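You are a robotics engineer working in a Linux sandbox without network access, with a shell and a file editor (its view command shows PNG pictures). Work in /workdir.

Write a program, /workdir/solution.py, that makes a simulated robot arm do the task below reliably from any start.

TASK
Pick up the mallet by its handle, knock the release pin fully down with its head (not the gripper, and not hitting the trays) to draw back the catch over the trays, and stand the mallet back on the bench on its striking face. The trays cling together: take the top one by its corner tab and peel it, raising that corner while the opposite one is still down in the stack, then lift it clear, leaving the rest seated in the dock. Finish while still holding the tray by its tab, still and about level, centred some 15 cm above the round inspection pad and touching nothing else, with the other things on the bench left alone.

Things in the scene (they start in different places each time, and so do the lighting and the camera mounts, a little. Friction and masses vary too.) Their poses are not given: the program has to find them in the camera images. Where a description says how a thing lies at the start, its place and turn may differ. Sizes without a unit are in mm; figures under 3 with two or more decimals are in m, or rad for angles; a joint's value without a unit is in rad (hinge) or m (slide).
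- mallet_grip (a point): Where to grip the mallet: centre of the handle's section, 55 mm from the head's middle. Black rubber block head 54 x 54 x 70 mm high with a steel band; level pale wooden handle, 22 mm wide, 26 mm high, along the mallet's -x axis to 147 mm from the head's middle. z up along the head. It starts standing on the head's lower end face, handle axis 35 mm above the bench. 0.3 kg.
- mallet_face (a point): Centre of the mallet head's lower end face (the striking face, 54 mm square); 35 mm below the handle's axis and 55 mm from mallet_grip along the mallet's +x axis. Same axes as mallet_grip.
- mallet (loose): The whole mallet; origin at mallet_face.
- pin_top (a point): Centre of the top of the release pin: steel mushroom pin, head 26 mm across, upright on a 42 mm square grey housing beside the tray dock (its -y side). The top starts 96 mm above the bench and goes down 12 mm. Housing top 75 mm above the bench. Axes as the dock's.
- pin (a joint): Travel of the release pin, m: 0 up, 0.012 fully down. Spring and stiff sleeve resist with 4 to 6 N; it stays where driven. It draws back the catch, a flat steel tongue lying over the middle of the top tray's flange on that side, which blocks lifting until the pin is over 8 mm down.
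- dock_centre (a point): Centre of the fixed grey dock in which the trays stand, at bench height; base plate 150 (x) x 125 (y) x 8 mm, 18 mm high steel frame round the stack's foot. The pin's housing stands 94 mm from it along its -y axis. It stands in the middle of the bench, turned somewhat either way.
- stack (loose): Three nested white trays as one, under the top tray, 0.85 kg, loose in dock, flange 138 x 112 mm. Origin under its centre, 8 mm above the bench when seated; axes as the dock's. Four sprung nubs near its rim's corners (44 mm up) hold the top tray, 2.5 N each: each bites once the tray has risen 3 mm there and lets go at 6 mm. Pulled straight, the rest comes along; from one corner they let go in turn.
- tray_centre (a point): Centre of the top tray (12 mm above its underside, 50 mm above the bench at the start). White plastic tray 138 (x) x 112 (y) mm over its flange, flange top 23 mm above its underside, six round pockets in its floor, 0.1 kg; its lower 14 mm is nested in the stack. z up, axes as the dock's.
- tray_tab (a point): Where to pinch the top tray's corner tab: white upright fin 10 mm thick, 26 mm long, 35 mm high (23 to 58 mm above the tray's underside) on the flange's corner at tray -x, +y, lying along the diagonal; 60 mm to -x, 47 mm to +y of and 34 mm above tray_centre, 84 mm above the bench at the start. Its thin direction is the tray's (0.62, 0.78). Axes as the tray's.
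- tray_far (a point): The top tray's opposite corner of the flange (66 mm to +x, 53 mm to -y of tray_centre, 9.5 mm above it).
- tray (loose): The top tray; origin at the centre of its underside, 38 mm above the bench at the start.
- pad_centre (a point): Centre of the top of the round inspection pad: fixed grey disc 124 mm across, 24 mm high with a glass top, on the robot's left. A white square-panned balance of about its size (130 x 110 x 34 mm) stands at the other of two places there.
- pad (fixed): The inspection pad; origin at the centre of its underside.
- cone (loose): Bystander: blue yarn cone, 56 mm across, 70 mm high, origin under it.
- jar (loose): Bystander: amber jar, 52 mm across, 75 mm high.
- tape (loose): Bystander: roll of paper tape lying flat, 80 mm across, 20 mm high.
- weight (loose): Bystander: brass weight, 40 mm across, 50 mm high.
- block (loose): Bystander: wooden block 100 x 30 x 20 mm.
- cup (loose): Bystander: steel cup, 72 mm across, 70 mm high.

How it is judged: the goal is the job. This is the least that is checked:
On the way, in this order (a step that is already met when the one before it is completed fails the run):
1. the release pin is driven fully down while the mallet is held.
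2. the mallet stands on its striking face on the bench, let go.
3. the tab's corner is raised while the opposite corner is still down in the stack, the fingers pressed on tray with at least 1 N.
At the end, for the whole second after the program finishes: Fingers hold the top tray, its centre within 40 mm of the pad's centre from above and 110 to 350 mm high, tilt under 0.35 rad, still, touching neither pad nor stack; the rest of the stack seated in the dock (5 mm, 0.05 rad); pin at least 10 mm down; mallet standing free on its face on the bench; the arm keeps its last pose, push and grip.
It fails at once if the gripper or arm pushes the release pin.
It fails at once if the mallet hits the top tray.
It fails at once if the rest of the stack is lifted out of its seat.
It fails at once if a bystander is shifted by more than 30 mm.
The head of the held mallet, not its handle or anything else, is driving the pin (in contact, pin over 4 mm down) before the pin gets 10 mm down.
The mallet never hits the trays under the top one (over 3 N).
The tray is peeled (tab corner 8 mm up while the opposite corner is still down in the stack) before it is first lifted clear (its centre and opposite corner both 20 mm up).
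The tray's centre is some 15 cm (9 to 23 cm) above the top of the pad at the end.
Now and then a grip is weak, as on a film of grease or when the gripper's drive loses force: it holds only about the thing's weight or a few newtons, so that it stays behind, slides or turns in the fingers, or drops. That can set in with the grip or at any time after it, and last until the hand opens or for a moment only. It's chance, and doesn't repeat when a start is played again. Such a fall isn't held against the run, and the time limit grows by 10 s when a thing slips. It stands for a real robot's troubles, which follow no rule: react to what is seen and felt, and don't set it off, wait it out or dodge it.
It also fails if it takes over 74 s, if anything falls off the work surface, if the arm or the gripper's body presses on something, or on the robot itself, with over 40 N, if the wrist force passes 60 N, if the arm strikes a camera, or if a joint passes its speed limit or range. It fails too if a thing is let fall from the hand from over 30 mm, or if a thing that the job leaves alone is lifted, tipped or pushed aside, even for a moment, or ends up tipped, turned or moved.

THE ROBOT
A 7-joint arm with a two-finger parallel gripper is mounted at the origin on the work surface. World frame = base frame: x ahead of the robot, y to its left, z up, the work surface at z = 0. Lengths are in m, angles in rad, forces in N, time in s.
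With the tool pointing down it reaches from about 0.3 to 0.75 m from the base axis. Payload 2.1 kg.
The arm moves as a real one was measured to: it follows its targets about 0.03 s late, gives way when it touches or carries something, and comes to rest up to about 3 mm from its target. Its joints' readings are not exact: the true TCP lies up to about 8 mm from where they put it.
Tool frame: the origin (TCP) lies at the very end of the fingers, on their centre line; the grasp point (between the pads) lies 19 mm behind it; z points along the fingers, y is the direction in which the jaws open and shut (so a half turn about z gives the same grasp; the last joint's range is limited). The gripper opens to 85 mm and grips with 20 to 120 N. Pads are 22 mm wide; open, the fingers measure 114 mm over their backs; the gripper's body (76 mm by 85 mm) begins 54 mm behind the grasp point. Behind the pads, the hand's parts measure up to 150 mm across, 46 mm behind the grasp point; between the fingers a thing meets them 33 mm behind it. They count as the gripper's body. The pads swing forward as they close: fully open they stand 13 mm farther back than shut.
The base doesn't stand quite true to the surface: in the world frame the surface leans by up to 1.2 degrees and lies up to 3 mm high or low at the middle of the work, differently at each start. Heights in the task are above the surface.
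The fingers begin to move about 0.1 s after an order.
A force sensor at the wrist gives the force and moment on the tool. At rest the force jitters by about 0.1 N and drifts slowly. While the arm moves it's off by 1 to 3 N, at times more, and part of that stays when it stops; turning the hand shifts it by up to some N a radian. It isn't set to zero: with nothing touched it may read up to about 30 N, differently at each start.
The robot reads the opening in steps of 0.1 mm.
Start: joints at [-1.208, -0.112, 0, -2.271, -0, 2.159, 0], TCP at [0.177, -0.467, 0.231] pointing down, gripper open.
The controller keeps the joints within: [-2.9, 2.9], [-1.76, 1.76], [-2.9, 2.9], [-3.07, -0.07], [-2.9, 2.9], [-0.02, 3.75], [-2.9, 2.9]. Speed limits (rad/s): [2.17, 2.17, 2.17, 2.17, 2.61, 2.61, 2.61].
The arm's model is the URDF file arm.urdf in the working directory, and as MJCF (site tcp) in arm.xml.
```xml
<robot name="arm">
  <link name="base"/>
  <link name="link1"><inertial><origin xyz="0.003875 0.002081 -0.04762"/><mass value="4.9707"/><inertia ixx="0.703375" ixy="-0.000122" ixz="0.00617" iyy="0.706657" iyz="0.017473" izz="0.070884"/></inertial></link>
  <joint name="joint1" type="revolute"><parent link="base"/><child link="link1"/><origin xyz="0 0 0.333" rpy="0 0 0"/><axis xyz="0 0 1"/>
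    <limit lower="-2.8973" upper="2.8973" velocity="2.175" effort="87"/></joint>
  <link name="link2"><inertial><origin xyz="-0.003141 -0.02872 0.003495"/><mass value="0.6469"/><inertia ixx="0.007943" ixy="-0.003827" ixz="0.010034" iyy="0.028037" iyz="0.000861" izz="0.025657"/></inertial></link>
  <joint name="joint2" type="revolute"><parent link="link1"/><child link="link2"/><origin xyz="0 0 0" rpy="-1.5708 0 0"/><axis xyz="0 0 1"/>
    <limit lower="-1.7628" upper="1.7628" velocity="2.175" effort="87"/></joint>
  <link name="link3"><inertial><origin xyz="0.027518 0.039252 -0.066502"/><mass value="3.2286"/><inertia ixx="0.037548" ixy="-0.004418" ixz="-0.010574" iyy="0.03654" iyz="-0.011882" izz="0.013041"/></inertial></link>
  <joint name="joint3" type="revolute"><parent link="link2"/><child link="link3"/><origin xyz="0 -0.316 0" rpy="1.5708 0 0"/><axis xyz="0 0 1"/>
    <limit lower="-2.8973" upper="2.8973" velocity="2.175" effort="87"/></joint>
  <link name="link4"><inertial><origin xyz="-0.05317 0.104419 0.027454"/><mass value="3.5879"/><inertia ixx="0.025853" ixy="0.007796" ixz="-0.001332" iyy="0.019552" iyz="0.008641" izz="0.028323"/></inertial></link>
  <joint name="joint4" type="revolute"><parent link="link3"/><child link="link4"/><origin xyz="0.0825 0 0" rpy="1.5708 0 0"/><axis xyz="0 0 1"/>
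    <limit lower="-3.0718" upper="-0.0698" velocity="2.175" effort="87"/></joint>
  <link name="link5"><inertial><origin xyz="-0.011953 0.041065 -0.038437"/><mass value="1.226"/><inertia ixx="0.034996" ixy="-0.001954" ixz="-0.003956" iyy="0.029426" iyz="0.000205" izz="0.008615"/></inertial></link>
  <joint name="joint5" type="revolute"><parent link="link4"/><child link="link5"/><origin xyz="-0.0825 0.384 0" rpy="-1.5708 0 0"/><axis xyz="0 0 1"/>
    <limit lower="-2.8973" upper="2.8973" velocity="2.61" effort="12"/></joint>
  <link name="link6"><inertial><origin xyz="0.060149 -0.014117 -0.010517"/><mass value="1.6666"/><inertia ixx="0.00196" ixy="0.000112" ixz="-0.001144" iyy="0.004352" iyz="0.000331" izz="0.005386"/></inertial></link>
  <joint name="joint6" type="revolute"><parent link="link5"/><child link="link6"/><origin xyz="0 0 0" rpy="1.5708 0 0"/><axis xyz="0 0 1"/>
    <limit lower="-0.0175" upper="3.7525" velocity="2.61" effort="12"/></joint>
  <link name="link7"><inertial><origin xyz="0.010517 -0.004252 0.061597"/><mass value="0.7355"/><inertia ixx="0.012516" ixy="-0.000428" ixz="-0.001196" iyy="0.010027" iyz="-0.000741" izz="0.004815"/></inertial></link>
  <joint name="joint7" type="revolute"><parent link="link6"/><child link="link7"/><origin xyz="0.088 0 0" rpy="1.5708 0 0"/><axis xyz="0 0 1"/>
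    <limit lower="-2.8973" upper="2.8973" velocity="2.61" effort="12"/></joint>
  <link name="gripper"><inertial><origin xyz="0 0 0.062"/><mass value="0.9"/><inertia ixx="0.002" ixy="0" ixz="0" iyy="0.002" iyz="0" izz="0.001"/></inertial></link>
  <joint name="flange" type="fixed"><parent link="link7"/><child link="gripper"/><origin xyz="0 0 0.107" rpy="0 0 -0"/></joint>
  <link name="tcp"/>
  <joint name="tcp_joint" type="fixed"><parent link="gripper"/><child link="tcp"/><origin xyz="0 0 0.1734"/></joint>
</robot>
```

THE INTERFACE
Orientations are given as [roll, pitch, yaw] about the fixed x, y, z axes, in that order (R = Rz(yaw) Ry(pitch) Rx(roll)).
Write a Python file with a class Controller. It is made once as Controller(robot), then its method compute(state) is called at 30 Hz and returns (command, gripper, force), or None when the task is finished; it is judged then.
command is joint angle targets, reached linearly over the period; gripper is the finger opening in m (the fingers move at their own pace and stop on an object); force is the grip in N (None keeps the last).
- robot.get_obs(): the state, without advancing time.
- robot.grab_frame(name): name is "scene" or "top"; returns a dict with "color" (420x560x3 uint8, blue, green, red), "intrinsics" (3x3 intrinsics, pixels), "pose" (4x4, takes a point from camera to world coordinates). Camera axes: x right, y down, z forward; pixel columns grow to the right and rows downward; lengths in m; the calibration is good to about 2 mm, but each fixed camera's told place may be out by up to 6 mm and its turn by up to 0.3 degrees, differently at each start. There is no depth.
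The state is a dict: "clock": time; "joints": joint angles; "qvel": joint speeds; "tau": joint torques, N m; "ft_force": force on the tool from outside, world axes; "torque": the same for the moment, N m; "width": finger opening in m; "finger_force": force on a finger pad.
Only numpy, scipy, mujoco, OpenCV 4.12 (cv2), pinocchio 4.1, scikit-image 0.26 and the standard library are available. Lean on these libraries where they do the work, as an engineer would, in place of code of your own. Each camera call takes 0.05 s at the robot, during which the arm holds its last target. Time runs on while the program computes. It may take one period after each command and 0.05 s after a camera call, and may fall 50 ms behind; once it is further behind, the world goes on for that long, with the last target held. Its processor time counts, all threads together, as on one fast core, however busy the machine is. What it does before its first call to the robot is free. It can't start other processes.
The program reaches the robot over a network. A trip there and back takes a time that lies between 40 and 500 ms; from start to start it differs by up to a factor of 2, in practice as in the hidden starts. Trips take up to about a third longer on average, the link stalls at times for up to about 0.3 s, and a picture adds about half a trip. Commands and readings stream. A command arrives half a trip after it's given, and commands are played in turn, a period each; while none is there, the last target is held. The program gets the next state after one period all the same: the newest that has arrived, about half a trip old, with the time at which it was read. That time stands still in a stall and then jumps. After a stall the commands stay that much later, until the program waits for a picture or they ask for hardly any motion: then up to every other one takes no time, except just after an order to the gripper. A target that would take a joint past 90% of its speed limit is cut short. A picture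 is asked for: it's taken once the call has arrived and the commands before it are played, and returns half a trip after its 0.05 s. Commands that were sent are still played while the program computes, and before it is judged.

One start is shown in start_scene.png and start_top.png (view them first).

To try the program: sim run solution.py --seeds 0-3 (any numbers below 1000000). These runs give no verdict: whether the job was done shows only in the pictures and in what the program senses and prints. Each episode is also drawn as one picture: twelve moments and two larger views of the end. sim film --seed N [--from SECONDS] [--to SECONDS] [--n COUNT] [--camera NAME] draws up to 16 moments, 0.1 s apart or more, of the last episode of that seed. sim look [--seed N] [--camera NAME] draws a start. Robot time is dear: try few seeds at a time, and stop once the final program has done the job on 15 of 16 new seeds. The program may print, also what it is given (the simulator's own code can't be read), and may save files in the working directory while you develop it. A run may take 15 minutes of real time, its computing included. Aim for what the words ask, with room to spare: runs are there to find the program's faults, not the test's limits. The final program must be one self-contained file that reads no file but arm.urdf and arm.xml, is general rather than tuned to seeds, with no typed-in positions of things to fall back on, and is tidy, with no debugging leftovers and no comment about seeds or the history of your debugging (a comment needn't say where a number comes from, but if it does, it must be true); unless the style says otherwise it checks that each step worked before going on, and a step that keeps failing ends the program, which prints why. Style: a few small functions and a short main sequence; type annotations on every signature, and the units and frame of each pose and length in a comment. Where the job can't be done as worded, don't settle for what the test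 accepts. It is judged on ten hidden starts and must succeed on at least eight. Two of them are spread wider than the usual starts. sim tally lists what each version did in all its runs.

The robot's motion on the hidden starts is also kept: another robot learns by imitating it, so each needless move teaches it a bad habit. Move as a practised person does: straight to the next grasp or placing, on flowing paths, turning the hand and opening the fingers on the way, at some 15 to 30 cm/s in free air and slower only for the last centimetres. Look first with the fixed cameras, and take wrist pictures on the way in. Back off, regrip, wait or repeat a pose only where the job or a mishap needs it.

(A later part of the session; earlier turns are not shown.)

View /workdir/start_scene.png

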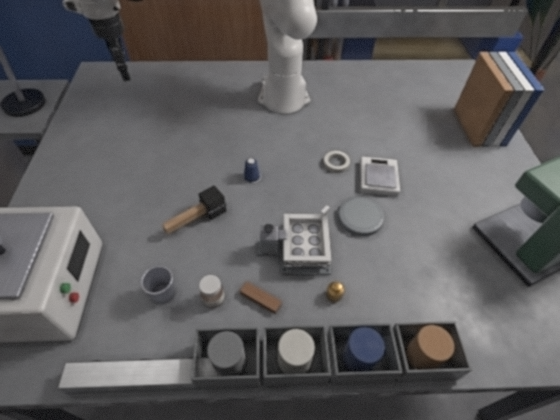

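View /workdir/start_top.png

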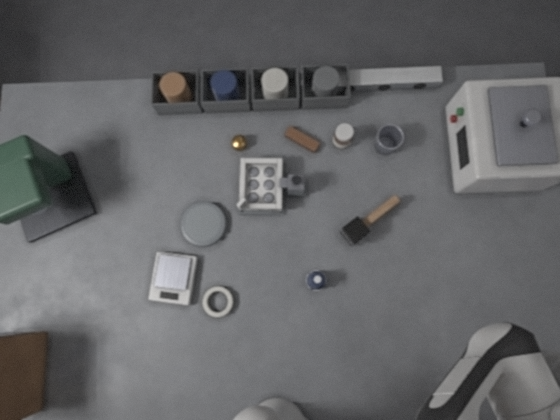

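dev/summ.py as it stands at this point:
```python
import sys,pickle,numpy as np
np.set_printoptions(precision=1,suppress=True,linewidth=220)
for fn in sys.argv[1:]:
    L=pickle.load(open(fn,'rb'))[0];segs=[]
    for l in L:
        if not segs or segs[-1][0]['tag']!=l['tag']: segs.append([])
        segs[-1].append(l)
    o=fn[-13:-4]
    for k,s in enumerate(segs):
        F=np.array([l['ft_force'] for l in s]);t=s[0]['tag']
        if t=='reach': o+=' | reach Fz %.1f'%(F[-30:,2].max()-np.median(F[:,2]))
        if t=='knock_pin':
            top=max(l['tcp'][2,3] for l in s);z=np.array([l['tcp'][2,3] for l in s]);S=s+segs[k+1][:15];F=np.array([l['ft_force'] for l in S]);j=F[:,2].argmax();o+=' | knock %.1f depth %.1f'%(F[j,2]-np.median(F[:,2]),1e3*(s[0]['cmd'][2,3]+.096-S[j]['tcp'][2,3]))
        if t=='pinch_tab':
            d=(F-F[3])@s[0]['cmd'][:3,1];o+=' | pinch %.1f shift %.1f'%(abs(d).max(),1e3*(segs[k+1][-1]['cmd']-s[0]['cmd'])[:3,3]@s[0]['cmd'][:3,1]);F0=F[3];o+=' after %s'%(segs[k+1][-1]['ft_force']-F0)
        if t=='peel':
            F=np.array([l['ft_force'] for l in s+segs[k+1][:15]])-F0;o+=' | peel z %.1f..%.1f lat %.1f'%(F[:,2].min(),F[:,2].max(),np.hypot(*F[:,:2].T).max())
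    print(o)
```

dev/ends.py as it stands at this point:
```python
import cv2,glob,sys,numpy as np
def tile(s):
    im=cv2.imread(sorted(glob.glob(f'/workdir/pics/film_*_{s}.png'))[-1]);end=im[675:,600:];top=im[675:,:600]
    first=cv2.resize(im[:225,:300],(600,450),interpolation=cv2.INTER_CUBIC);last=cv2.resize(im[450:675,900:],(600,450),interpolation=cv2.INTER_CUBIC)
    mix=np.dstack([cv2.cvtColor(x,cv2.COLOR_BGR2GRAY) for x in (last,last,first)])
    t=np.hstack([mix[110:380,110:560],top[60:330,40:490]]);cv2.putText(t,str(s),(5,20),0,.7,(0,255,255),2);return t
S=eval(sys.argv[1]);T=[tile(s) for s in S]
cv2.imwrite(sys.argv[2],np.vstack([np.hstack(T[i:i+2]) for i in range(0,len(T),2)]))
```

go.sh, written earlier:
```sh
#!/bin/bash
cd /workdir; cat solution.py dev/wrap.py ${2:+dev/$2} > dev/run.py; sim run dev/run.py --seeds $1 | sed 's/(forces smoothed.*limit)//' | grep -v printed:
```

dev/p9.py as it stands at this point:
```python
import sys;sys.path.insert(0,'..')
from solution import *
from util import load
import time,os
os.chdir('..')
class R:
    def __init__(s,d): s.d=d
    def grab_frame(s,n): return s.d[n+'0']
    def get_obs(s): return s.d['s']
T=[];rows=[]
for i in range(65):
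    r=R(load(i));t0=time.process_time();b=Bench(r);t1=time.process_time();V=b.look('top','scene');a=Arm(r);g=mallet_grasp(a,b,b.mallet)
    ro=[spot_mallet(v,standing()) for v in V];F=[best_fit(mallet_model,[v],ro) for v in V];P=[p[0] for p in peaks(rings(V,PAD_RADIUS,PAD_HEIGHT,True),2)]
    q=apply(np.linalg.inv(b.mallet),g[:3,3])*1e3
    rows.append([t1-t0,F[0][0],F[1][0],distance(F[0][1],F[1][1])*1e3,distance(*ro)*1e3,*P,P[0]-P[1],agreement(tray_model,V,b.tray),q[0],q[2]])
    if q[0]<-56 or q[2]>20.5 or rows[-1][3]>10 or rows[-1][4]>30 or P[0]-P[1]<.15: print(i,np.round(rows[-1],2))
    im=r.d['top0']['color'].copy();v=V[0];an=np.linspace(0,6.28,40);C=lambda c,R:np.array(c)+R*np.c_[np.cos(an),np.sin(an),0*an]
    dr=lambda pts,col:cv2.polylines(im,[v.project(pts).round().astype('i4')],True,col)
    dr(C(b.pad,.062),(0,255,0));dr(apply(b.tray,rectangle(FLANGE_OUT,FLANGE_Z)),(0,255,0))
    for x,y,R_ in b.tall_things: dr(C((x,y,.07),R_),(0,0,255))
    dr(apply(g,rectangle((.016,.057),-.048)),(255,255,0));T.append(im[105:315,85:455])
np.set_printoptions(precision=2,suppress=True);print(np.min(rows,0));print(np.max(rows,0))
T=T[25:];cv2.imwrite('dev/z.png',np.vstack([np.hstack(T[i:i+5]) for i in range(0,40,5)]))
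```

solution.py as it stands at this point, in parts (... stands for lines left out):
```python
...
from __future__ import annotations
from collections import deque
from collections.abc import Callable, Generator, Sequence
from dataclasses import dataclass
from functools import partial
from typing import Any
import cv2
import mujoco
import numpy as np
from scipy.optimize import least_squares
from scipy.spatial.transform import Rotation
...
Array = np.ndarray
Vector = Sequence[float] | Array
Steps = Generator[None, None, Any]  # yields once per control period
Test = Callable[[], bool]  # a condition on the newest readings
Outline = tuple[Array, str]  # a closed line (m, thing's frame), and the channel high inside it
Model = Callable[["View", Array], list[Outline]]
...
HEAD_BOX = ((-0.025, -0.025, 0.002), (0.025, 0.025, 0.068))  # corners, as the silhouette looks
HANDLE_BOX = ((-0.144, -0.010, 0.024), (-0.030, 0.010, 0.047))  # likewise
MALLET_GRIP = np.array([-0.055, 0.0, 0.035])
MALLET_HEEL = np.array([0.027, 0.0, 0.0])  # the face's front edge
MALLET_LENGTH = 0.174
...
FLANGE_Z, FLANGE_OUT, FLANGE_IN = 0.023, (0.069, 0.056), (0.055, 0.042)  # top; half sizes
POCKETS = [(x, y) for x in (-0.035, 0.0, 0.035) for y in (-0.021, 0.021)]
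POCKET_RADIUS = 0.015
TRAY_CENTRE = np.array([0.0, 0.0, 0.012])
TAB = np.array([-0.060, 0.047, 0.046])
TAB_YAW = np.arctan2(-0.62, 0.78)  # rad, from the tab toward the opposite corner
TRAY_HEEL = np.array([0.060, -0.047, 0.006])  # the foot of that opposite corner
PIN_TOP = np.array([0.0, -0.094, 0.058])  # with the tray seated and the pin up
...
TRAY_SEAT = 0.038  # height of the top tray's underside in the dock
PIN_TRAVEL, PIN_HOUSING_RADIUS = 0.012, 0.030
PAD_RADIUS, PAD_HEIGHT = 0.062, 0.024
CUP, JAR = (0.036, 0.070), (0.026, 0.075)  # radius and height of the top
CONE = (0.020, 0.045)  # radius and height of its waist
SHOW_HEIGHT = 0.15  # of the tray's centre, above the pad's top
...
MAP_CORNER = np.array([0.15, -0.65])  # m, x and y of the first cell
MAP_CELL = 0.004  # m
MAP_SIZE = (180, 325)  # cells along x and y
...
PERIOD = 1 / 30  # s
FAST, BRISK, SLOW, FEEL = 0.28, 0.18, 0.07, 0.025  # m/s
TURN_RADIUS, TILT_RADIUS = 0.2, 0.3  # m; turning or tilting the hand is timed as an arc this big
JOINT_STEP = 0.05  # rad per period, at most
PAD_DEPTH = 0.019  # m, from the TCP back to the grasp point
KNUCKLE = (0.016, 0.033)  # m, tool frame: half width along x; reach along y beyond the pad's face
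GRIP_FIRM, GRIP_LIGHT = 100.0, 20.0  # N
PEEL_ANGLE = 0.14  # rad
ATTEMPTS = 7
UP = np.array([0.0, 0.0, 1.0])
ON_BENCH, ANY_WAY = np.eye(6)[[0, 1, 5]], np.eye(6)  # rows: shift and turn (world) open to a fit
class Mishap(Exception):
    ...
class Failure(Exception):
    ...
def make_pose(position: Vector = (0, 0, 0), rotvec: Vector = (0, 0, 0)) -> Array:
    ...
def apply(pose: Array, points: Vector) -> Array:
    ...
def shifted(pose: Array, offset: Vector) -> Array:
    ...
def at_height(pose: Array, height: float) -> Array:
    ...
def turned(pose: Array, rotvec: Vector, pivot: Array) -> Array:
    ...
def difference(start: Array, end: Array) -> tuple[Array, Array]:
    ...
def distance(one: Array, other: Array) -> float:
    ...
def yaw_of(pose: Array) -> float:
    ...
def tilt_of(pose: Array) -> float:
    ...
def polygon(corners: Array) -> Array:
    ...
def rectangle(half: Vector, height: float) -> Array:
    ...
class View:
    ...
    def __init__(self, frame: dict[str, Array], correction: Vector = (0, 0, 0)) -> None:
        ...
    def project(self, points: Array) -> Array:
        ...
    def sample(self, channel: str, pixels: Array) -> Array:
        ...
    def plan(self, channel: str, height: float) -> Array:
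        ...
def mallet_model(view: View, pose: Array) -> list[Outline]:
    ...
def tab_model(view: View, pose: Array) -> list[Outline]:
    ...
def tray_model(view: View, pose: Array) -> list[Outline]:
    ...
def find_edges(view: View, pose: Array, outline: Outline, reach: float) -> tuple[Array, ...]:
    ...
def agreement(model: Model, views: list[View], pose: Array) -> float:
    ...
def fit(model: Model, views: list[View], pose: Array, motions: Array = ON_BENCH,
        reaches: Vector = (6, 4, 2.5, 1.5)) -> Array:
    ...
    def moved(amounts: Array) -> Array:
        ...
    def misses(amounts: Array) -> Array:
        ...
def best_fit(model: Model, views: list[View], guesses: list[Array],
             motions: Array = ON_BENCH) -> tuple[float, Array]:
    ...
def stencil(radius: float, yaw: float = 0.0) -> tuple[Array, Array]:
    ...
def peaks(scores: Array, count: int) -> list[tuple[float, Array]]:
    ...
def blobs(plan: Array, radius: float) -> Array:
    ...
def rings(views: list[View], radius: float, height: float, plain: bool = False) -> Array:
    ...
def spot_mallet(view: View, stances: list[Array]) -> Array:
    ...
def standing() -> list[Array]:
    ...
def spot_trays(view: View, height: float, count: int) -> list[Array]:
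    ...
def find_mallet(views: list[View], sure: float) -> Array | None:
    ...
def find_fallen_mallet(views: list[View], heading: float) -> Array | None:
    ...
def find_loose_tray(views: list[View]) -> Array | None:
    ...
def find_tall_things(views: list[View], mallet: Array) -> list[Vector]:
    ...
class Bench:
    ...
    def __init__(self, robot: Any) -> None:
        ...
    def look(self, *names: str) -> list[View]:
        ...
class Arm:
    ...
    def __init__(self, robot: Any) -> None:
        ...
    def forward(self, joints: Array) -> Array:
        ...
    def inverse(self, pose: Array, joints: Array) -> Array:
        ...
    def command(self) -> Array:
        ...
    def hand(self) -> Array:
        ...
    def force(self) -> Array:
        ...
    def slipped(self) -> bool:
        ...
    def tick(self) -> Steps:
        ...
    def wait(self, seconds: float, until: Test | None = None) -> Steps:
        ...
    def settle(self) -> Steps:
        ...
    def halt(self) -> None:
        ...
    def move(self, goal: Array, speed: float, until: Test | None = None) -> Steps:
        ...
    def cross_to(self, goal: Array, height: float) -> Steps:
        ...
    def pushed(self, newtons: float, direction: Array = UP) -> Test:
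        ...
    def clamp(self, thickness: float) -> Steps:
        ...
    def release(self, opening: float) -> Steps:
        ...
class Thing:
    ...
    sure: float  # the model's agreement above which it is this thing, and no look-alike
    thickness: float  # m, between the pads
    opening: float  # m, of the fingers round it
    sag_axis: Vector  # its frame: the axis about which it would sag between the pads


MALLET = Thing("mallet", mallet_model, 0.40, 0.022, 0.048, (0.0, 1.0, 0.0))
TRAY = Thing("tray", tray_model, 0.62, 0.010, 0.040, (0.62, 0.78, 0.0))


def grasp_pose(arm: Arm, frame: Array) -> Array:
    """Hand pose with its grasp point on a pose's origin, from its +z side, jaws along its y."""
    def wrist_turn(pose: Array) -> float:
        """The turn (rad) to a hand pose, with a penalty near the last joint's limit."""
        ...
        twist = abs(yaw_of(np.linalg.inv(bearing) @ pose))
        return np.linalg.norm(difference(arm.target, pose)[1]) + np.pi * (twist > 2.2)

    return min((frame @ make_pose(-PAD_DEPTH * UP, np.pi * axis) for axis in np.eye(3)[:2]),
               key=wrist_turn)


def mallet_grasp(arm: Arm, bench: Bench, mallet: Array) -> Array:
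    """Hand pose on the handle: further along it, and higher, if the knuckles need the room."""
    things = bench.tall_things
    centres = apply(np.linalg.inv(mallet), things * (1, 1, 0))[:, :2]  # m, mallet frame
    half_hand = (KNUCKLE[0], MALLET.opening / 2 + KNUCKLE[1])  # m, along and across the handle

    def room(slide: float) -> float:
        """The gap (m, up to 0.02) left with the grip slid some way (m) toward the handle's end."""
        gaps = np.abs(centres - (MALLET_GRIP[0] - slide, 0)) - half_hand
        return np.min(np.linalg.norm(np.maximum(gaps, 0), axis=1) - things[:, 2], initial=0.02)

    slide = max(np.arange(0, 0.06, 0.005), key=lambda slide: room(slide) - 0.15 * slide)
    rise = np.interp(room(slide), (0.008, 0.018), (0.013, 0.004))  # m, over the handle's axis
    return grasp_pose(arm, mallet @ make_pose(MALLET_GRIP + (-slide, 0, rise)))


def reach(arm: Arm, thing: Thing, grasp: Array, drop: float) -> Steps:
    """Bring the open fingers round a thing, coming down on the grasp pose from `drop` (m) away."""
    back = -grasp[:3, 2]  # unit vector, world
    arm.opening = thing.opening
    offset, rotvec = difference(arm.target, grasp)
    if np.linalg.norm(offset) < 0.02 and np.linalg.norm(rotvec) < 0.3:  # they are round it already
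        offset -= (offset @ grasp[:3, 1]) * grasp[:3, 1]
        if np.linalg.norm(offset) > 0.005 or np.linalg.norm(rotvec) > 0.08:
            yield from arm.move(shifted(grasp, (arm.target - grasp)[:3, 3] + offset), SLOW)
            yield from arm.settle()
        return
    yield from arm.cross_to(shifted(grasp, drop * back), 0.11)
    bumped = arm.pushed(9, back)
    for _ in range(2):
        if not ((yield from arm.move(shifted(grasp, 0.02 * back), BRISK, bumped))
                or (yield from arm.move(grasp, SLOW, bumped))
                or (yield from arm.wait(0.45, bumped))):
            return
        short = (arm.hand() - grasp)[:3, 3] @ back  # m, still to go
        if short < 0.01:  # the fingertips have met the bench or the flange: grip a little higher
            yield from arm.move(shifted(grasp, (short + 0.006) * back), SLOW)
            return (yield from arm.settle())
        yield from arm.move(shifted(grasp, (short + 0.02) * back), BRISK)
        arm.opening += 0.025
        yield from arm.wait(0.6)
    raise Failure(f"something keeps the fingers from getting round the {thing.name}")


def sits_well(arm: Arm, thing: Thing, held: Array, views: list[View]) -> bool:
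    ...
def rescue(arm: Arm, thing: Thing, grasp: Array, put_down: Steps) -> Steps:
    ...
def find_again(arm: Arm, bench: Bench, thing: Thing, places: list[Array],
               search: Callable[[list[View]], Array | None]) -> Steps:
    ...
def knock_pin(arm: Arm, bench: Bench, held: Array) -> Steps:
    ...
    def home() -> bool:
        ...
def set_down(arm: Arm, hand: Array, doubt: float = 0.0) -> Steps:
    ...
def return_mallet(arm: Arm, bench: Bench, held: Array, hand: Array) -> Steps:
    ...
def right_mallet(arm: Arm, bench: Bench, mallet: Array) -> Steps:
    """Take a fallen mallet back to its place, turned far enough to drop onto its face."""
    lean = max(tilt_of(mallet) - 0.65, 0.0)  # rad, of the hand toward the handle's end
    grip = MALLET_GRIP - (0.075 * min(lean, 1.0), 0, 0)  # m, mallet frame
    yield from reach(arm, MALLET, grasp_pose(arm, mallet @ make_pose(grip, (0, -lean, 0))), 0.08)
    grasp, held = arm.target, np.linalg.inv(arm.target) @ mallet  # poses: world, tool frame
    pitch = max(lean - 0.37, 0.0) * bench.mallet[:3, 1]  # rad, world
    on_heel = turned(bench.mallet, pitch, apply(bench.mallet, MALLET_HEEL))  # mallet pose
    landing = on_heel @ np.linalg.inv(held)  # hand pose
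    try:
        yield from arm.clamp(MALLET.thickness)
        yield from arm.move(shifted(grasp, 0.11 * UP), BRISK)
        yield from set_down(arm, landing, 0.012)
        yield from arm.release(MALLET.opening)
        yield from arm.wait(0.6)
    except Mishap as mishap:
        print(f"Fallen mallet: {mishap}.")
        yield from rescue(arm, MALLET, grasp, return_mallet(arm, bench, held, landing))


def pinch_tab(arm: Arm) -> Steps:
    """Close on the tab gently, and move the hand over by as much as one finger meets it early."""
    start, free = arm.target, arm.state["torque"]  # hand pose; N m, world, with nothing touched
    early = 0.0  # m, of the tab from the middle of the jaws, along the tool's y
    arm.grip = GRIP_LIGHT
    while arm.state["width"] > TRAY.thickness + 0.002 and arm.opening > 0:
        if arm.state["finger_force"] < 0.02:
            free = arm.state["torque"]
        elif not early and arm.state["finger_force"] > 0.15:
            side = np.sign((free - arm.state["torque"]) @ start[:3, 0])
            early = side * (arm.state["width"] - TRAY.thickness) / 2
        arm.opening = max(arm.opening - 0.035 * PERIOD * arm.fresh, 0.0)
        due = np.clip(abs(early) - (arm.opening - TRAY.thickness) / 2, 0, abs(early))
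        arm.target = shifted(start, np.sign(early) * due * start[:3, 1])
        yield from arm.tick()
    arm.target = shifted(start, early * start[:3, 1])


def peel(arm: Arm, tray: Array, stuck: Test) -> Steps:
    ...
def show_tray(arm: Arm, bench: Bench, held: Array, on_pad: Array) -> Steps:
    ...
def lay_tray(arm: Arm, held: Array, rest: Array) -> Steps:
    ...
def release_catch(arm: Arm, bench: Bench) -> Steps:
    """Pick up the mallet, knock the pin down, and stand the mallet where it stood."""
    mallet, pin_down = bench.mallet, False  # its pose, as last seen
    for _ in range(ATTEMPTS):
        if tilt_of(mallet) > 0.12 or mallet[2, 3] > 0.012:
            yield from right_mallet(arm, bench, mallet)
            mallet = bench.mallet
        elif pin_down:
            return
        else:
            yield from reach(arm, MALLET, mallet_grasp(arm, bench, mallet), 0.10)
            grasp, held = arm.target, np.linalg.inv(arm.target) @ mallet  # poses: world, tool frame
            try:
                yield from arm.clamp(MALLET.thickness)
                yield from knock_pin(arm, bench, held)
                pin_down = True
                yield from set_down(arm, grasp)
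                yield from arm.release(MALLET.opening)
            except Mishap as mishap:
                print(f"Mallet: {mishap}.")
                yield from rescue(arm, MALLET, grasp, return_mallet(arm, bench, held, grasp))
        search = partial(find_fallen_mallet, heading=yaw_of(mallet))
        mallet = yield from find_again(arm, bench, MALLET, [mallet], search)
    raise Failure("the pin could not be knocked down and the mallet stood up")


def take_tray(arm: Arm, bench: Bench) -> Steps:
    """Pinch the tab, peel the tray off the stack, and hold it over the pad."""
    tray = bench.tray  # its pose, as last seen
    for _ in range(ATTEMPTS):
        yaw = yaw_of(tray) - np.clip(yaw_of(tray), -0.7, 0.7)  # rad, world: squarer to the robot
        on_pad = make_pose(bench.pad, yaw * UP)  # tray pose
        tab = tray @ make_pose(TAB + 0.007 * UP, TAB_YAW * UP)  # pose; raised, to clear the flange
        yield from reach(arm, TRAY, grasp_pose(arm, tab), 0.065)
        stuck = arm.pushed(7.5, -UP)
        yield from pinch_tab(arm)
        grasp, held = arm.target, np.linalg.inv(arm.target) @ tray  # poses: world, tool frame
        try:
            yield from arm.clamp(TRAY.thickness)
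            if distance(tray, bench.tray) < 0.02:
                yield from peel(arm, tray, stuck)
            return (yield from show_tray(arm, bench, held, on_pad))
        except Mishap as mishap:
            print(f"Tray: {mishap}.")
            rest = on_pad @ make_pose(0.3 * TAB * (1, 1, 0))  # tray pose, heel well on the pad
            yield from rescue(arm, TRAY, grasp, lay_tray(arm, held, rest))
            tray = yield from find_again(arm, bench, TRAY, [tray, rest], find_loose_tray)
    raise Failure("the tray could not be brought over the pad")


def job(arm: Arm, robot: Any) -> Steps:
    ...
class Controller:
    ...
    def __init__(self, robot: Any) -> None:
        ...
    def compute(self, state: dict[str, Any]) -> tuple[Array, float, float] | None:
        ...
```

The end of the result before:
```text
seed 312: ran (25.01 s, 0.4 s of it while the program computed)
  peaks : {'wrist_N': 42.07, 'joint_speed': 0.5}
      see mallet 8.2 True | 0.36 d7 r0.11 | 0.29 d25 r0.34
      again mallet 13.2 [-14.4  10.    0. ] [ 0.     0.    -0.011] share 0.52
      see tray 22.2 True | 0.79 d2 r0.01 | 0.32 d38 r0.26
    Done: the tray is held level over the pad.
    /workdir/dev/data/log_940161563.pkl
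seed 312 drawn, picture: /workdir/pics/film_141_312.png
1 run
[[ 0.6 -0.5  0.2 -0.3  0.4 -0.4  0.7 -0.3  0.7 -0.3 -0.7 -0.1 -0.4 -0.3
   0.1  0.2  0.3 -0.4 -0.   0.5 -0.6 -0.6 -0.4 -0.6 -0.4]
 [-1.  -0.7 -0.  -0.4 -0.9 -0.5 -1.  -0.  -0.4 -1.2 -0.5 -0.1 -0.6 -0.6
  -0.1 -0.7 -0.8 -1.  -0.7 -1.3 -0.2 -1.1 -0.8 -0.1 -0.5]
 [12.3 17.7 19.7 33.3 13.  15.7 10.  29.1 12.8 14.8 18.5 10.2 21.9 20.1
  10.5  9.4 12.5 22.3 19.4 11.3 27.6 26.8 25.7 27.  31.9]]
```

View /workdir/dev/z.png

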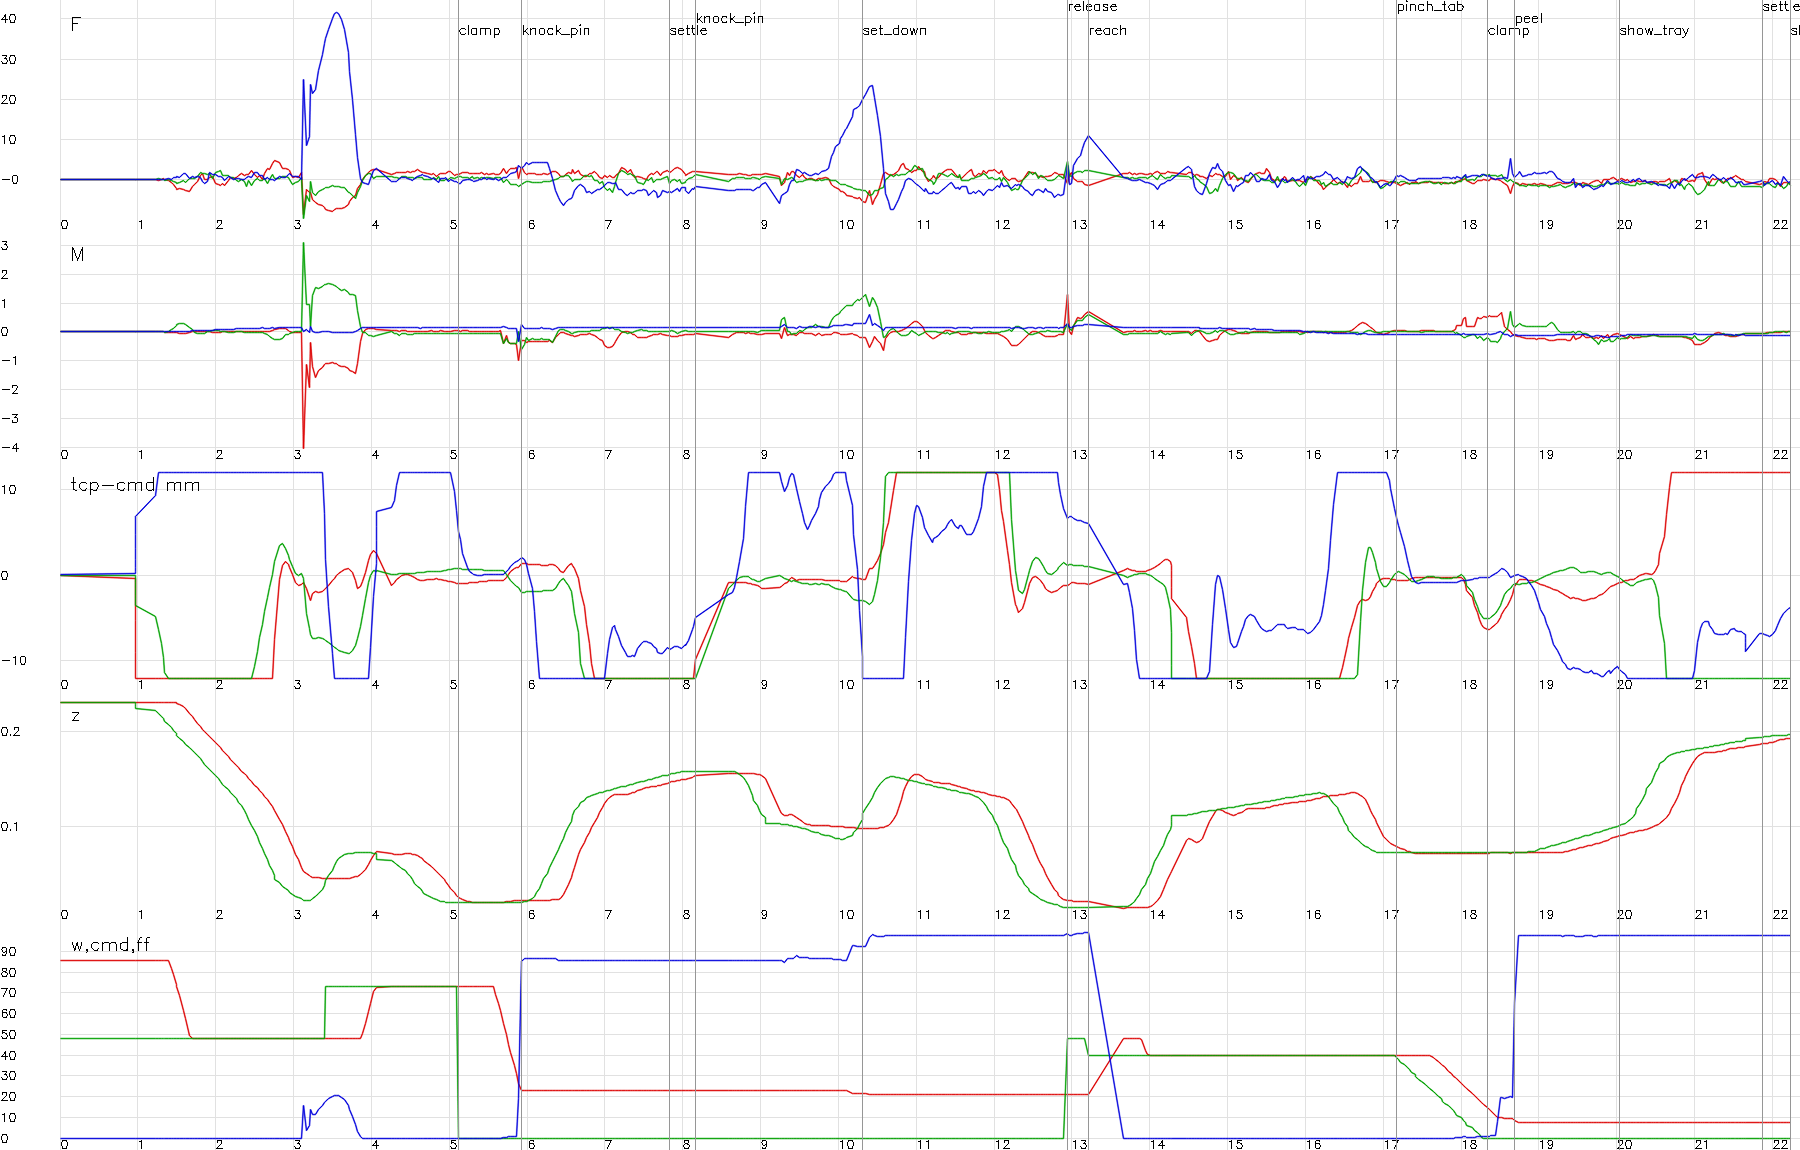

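```bash
cd /workdir; python - <<'E'
exec(open('dev/ed.py').read())
between('def mallet_grasp','    offset, rotvec = difference(arm.target, grasp)','''def mallet_grasp(arm: Arm, bench: Bench, mallet: Array) -> tuple[Array, float]:
    """Hand pose on the handle, and finger opening (m).

    Where the knuckles need the room, the grip is narrower, further along the handle and higher.
    """
    things = bench.tall_things
    centres = apply(np.linalg.inv(mallet), things * (1, 1, 0))[:, :2]  # m, mallet frame

    def room(slide: float, opening: float = MALLET.opening) -> float:
        """The gap (m, up to 0.02) left with the grip slid some way (m) toward the handle's end."""
        half_hand = (KNUCKLE[0], opening / 2 + KNUCKLE[1])  # m, along and across the handle
        gaps = np.abs(centres - (MALLET_GRIP[0] - slide, 0)) - half_hand
        return np.min(np.linalg.norm(np.maximum(gaps, 0), axis=1) - things[:, 2], initial=0.02)

    slide = max(np.arange(0, 0.06, 0.005), key=lambda slide: room(slide) - 0.15 * slide)
    rise = np.interp(room(slide), (0.008, 0.018), (0.013, 0.004))  # m, over the handle's axis
    opening = next((wide for wide in (0.068, 0.058) if room(slide, wide) >= 0.02), MALLET.opening)
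    return grasp_pose(arm, mallet @ make_pose(MALLET_GRIP + (-slide, 0, rise))), opening


def reach(arm: Arm, grasp: Array, opening: float, drop: float) -> Steps:
    """Come down on a grasp (hand pose) from `drop` (m) away, fingers at an opening (m)."""
    back = -grasp[:3, 2]  # unit vector, world
''')
rep('''        return
    yield from arm.cross_to(shifted(grasp, drop''','''        return
    arm.opening = opening
    yield from arm.cross_to(shifted(grasp, drop''')
rep('# they are round it already','# already round the thing')
rep('shifted(grasp, 0.02 * back), BRISK','shifted(grasp, 0.03 * back), BRISK')
rep('arm.opening += 0.025','arm.opening = min(arm.opening + 0.025, 0.085)')
rep('f"something keeps the fingers from getting round the {thing.name}"','"something keeps the fingers from getting down to their grip"')
rep('''    yield from reach(arm, MALLET, grasp_pose(arm, mallet @ make_pose(grip, (0, -lean, 0))), 0.08)''','''    yield from reach(arm, grasp_pose(arm, mallet @ make_pose(grip, (0, -lean, 0))), 0.068, 0.08)''')
rep('reach(arm, MALLET, mallet_grasp(arm, bench, mallet), 0.10)','reach(arm, *mallet_grasp(arm, bench, mallet), 0.10)')
rep('reach(arm, TRAY, grasp_pose(arm, tab), 0.065)','reach(arm, grasp_pose(arm, tab), TRAY.opening, 0.065)')
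rep('0.010, 0.040,','0.010, 0.048,');rep('0.035 * PERIOD','0.04 * PERIOD')
save()
E
awk 'length>100{print FILENAME": "FNR": "length}' solution.py; cd dev; sed -i 's/g=mallet_grasp(a,b,b.mallet)/g,w=mallet_grasp(a,b,b.mallet);print(round(w*1e3),end=" ")/; s/^    if q\[0\]<-56.*//' p9.py; python p9.py; ./go.sh 312,1; python summ.py $(ls -t data/log_* | head -2) | cut -c1-200; ./go.sh 9 injN.py
```

```text
48 68 68 68 48 68 68 68 68 68 68 68 68 68 68 68 68 68 68 68 48 68 68 68 48 68 68 68 68 68 68 48 48 68 68 68 68 68 48 68 68 68 68 68 68 68 68 68 68 68 68 68 68 68 68 68 68 68 68 68 68 68 68 68 68 [  0.44   0.6    0.64   0.28   4.     0.51   0.16   0.2    0.83 -95.
  20.  ]
[  0.77   0.87   0.9    9.99  32.98   0.77   0.39   0.45   0.92 -55.
  29.  ]
seed 312: ran (23.42 s, 0.52 s of it while the program computed)
  peaks : {'wrist_N': 25.12, 'joint_speed': 0.5}
      see mallet 6.5 True | 0.37 d8 r0.10 | 0.25 d25 r0.35
      again mallet 11.4 [-14.4   8.1   0. ] [0.    0.    0.005] share 0.54
      see tray 20.7 True | 0.77 d2 r0.02 | 0.30 d41 r0.31
    Done: the tray is held level over the pad.
    /workdir/dev/data/log_96225281.pkl
seed 1: ran (21.47 s, 0.38 s of it while the program computed)
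  peaks : {'wrist_N': 13.03, 'joint_speed': 0.5}
      see mallet 6.4 True | 0.46 d1 r0.02 | 0.20 d38 r0.26
      again mallet 10.6 [-0.7  2.1  0. ] [0.    0.    0.037] share 0.58
      see tray 19.2 True | 0.71 d5 r0.00 | 0.35 d19 r0.33
    Done: the tray is held level over the pad.
    /workdir/dev/data/log_94802811.pkl
seed 1 drawn, picture: /workdir/pics/film_143_1.png
seed 312 drawn, picture: /workdir/pics/film_143_312.png
2 run
_96225281 | reach Fz 1.3 | knock 6.6 depth 94.6 | knock 17.6 depth 156.3 | reach Fz 1.6 | pinch 1.9 shift -9.3 after [-0.5  0.1  1.1] | peel z -1.5..5.2 lat 1.7
_94802811 | reach Fz 2.1 | knock 6.5 depth 96.6 | knock 13.8 depth 153.3 | reach Fz 1.4 | pinch 1.3 shift 0.7 after [-1.1 -1.   2.3] | peel z -5.1..0.1 lat 1.4
seed 9: ran (40.67 s, 0.88 s of it while the program computed)
  peaks : {'wrist_N': 14.38, 'joint_speed': 0.58}
    Mallet: injected nose.
      again mallet 12.9 [-7.8 49.1 28.2] [-1.551 -0.286  0.262] share 0.67
      again mallet 21.5 [-2.3 -7.1  0. ] [0.    0.    0.002] share 0.68
      see mallet 26.1 True | 0.60 d2 r0.01 | 0.26 d27 r0.32
      again mallet 30.1 [-1.5  1.5  0. ] [ 0.     0.    -0.003] share 0.55
      see tray 38.3 True | 0.51 d6 r0.05 | 0.31 d45 r0.57
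    Done: the tray is held level over the pad.
    /workdir/dev/data/log_167768445.pkl
seed 9 drawn, picture: /workdir/pics/film_144_9.png
1 run
```

```bash
cd /workdir; for r in 400-407 408-415; do sim run solution.py --seeds $r | sed 's/(forces smoothed.*limit)//' | grep -v -e printed: -e drawn; done; python dev/ends.py "range(400,408)" dev/z.png; python dev/ends.py "range(408,416)" dev/z2.png; sim tally solution.py | tail -8
```

View /workdir/dev/z.png

View /workdir/dev/z2.png

```text
seed 400: ran (21.23 s, 0.34 s of it while the program computed)
  peaks : {'wrist_N': 18.59, 'joint_speed': 0.43}
    Done: the tray is held level over the pad.
seed 401: ran (19.73 s, 0.28 s of it while the program computed)
  peaks : {'wrist_N': 17.02, 'joint_speed': 0.39}
    Done: the tray is held level over the pad.
seed 402: ran (21.36 s, 0.51 s of it while the program computed)
  peaks : {'wrist_N': 18.74, 'joint_speed': 0.34}
    Done: the tray is held level over the pad.
seed 403: ran (20.05 s, 0.59 s of it while the program computed)
  peaks : {'wrist_N': 17.86, 'joint_speed': 0.32}
    Done: the tray is held level over the pad.
seed 404: ran (20.12 s, 0.14 s of it while the program computed)
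  peaks : {'wrist_N': 17.33, 'joint_speed': 0.35}
    Done: the tray is held level over the pad.
seed 405: ran (18.7 s, 0.17 s of it while the program computed)
  peaks : {'wrist_N': 16.91, 'joint_speed': 0.36}
    Done: the tray is held level over the pad.
seed 406: ran (20.67 s, 0.13 s of it while the program computed)
  peaks : {'wrist_N': 19.07, 'joint_speed': 0.46}
    Done: the tray is held level over the pad.
seed 407: ran (19.92 s, 0.42 s of it while the program computed)
  peaks : {'wrist_N': 18.72, 'joint_speed': 0.53}
    Done: the tray is held level over the pad.
8 run
seed 408: ran (19.55 s, 0.58 s of it while the program computed)
  peaks : {'wrist_N': 19.69, 'joint_speed': 0.51}
    Done: the tray is held level over the pad.
seed 409: ran (19.0 s, 0.32 s of it while the program computed)
  peaks : {'wrist_N': 16.62, 'joint_speed': 0.53}
    Done: the tray is held level over the pad.
seed 410: ran (19.23 s, 0.38 s of it while the program computed)
  peaks : {'wrist_N': 19.8, 'joint_speed': 0.52}
    Done: the tray is held level over the pad.
seed 411: ran (20.17 s, 0.6 s of it while the program computed)
  peaks : {'wrist_N': 18.66, 'joint_speed': 0.39}
    Done: the tray is held level over the pad.
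seed 412: ran (19.74 s, 0.17 s of it while the program computed)
  peaks : {'wrist_N': 10.97, 'joint_speed': 0.24}
    Done: the tray is held level over the pad.
seed 413: ran (22.72 s, 0.24 s of it while the program computed)
  peaks : {'wrist_N': 17.51, 'joint_speed': 0.38}
    Mallet: the grip went weak.
    Done: the tray is held level over the pad.
seed 414: ran (20.77 s, 0.43 s of it while the program computed)
  peaks : {'wrist_N': 20.65, 'joint_speed': 0.3}
    Done: the tray is held level over the pad.
seed 415: ran (20.59 s, 0.5 s of it while the program computed)
  peaks : {'wrist_N': 23.53, 'joint_speed': 0.57}
    Done: the tray is held level over the pad.
8 run
version 18, dev/run.py: 1 runs, on seeds 21; peak wrist force 22 N, highest fall 0 mm, largest shift of a thing to be left alone 0 mm
version 19, solution.py: 16 runs, on seeds 100-115; peak wrist force 24 N, highest fall 1 mm, largest shift of a thing to be left alone 0 mm
version 20, dev/capture.py: 41 runs, on seeds 108,200-239; peak wrist force 0 N, highest fall 0 mm, largest shift of a thing to be left alone 0 mm
version 21, solution.py: 19 runs, on seeds 108,207,213,300-315; peak wrist force 40 N, highest fall 1 mm, largest shift of a thing to be left alone 0 mm
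version 22, dev/run.py: 1 runs, on seeds 312; peak wrist force 42 N, highest fall 0 mm, largest shift of a thing to be left alone 0 mm
version 23, dev/run.py: 2 runs, on seeds 1,312; peak wrist force 25 N, highest fall 0 mm, largest shift of a thing to be left alone 0 mm
version 24, dev/run.py: 1 runs, on seeds 9; peak wrist force 14 N, highest fall 2 mm, largest shift of a thing to be left alone 0 mm
version 25, solution.py as it stands: 16 runs, on seeds 400-415; peak wrist force 24 N, highest fall 0 mm, largest shift of a thing to be left alone 0 mm
```

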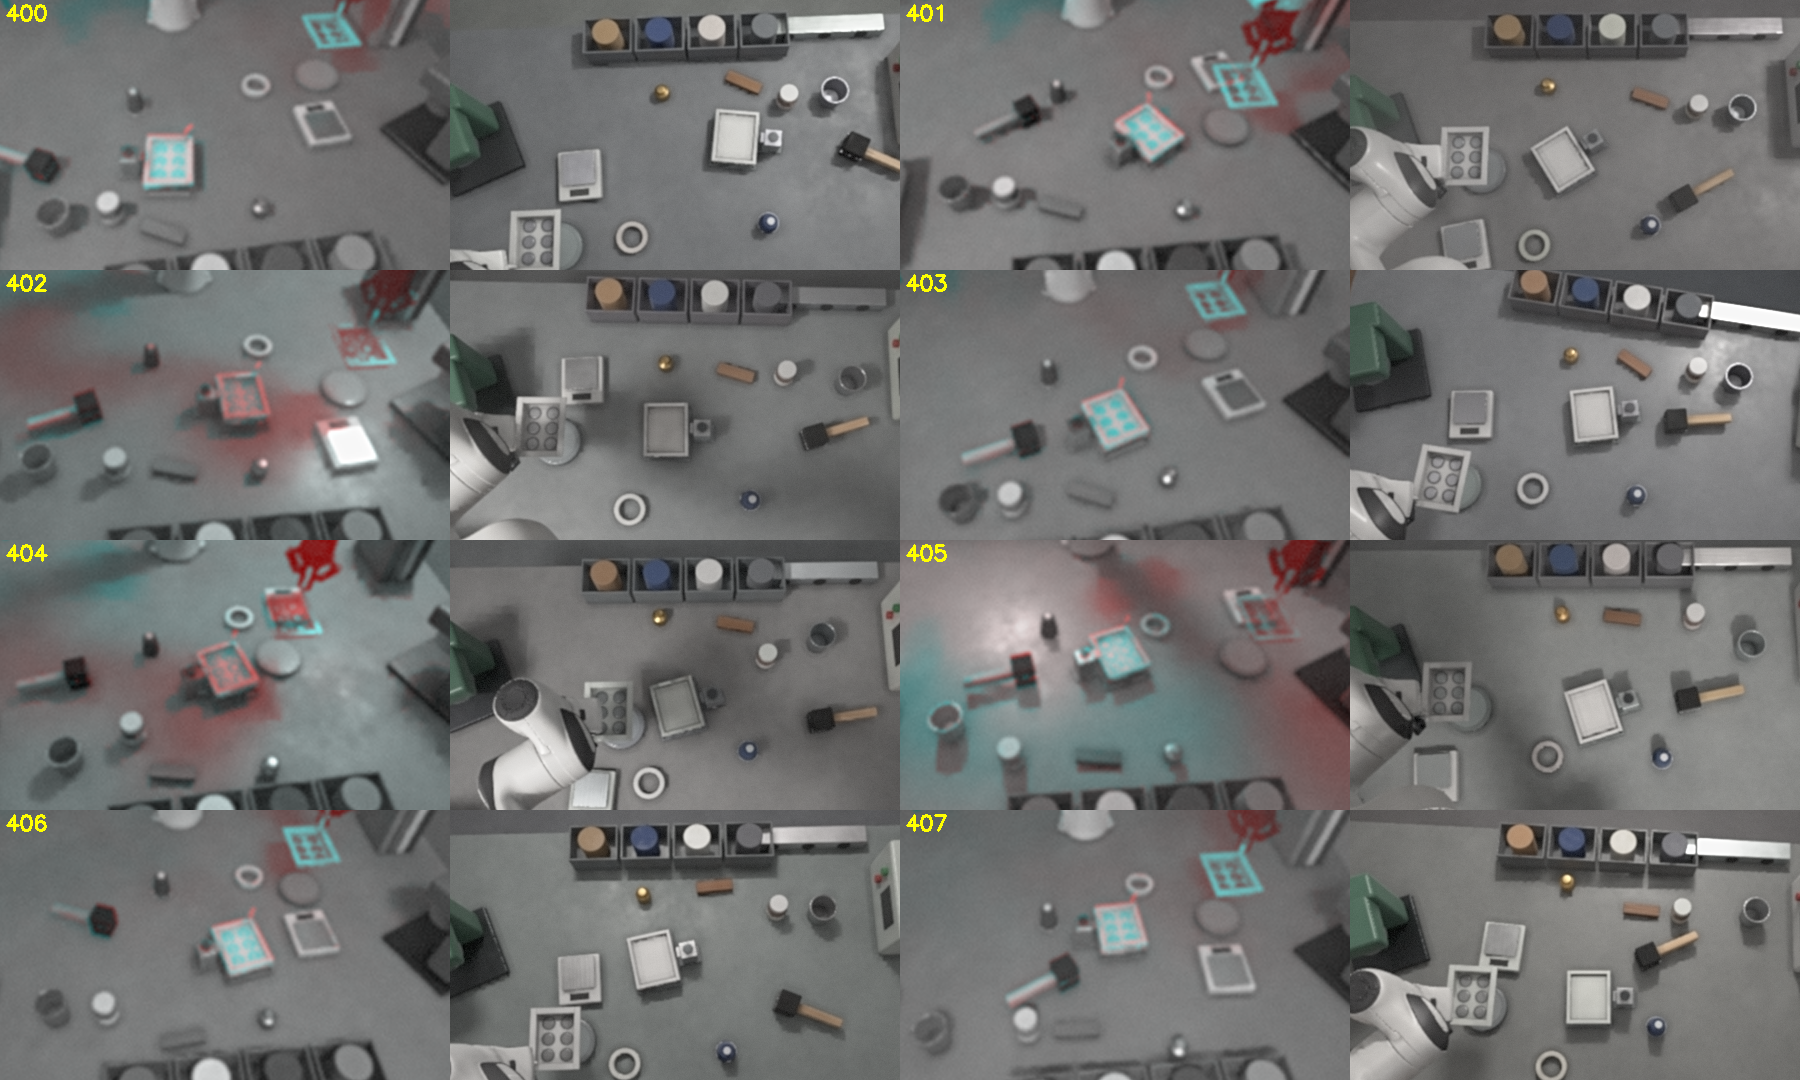

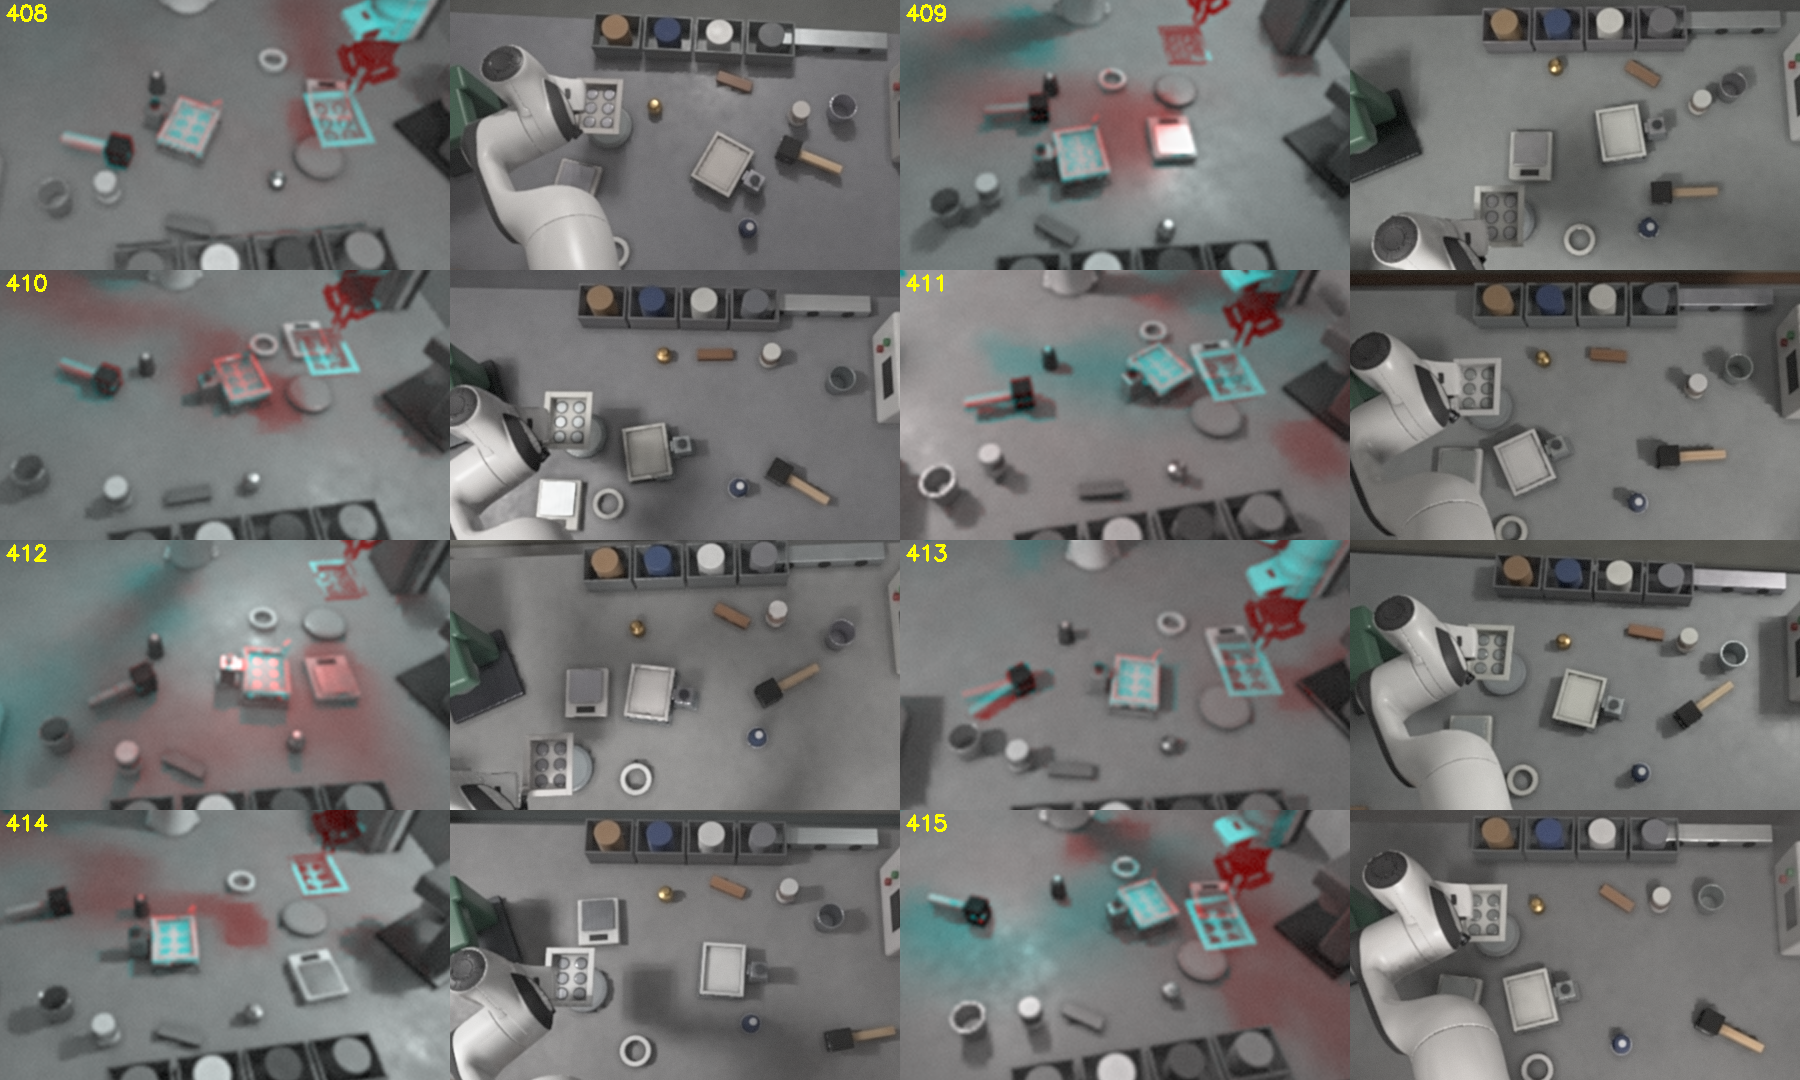

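```bash
cd /workdir; sim tally | cut -c1-200; rm -rf __pycache__; grep -n -i -E "seed|debug|dev/" solution.py; wc -l solution.py
```

```text
versions 1-13: 58 runs
version 14, dev/run.py: 1 runs, on seeds 19; peak wrist force 18 N, highest fall 0 mm, largest shift of a thing to be left alone 0 mm
version 15, dev/run.py: 1 runs, on seeds 20; peak wrist force 18 N, highest fall 0 mm, largest shift of a thing to be left alone 0 mm
version 16, dev/run.py: 2 runs, on seeds 21-22; peak wrist force 22 N, highest fall 50 mm, largest shift of a thing to be left alone 0 mm
version 17, dev/run.py: 1 runs, on seeds 23; peak wrist force 16 N, highest fall 0 mm, largest shift of a thing to be left alone 0 mm
version 18, dev/run.py: 1 runs, on seeds 21; peak wrist force 22 N, highest fall 0 mm, largest shift of a thing to be left alone 0 mm
version 19, solution.py: 16 runs, on seeds 100-115; peak wrist force 24 N, highest fall 1 mm, largest shift of a thing to be left alone 0 mm
version 20, dev/capture.py: 41 runs, on seeds 108,200-239; peak wrist force 0 N, highest fall 0 mm, largest shift of a thing to be left alone 0 mm
version 21, solution.py: 19 runs, on seeds 108,207,213,300-315; peak wrist force 40 N, highest fall 1 mm, largest shift of a thing to be left alone 0 mm
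version 22, dev/run.py: 1 runs, on seeds 312; peak wrist force 42 N, highest fall 0 mm, largest shift of a thing to be left alone 0 mm
version 23, dev/run.py: 2 runs, on seeds 1,312; peak wrist force 25 N, highest fall 0 mm, largest shift of a thing to be left alone 0 mm
version 24, dev/run.py: 1 runs, on seeds 9; peak wrist force 14 N, highest fall 2 mm, largest shift of a thing to be left alone 0 mm
version 25, solution.py as it stands: 16 runs, on seeds 400-415; peak wrist force 24 N, highest fall 0 mm, largest shift of a thing to be left alone 0 mm
869 solution.py
```

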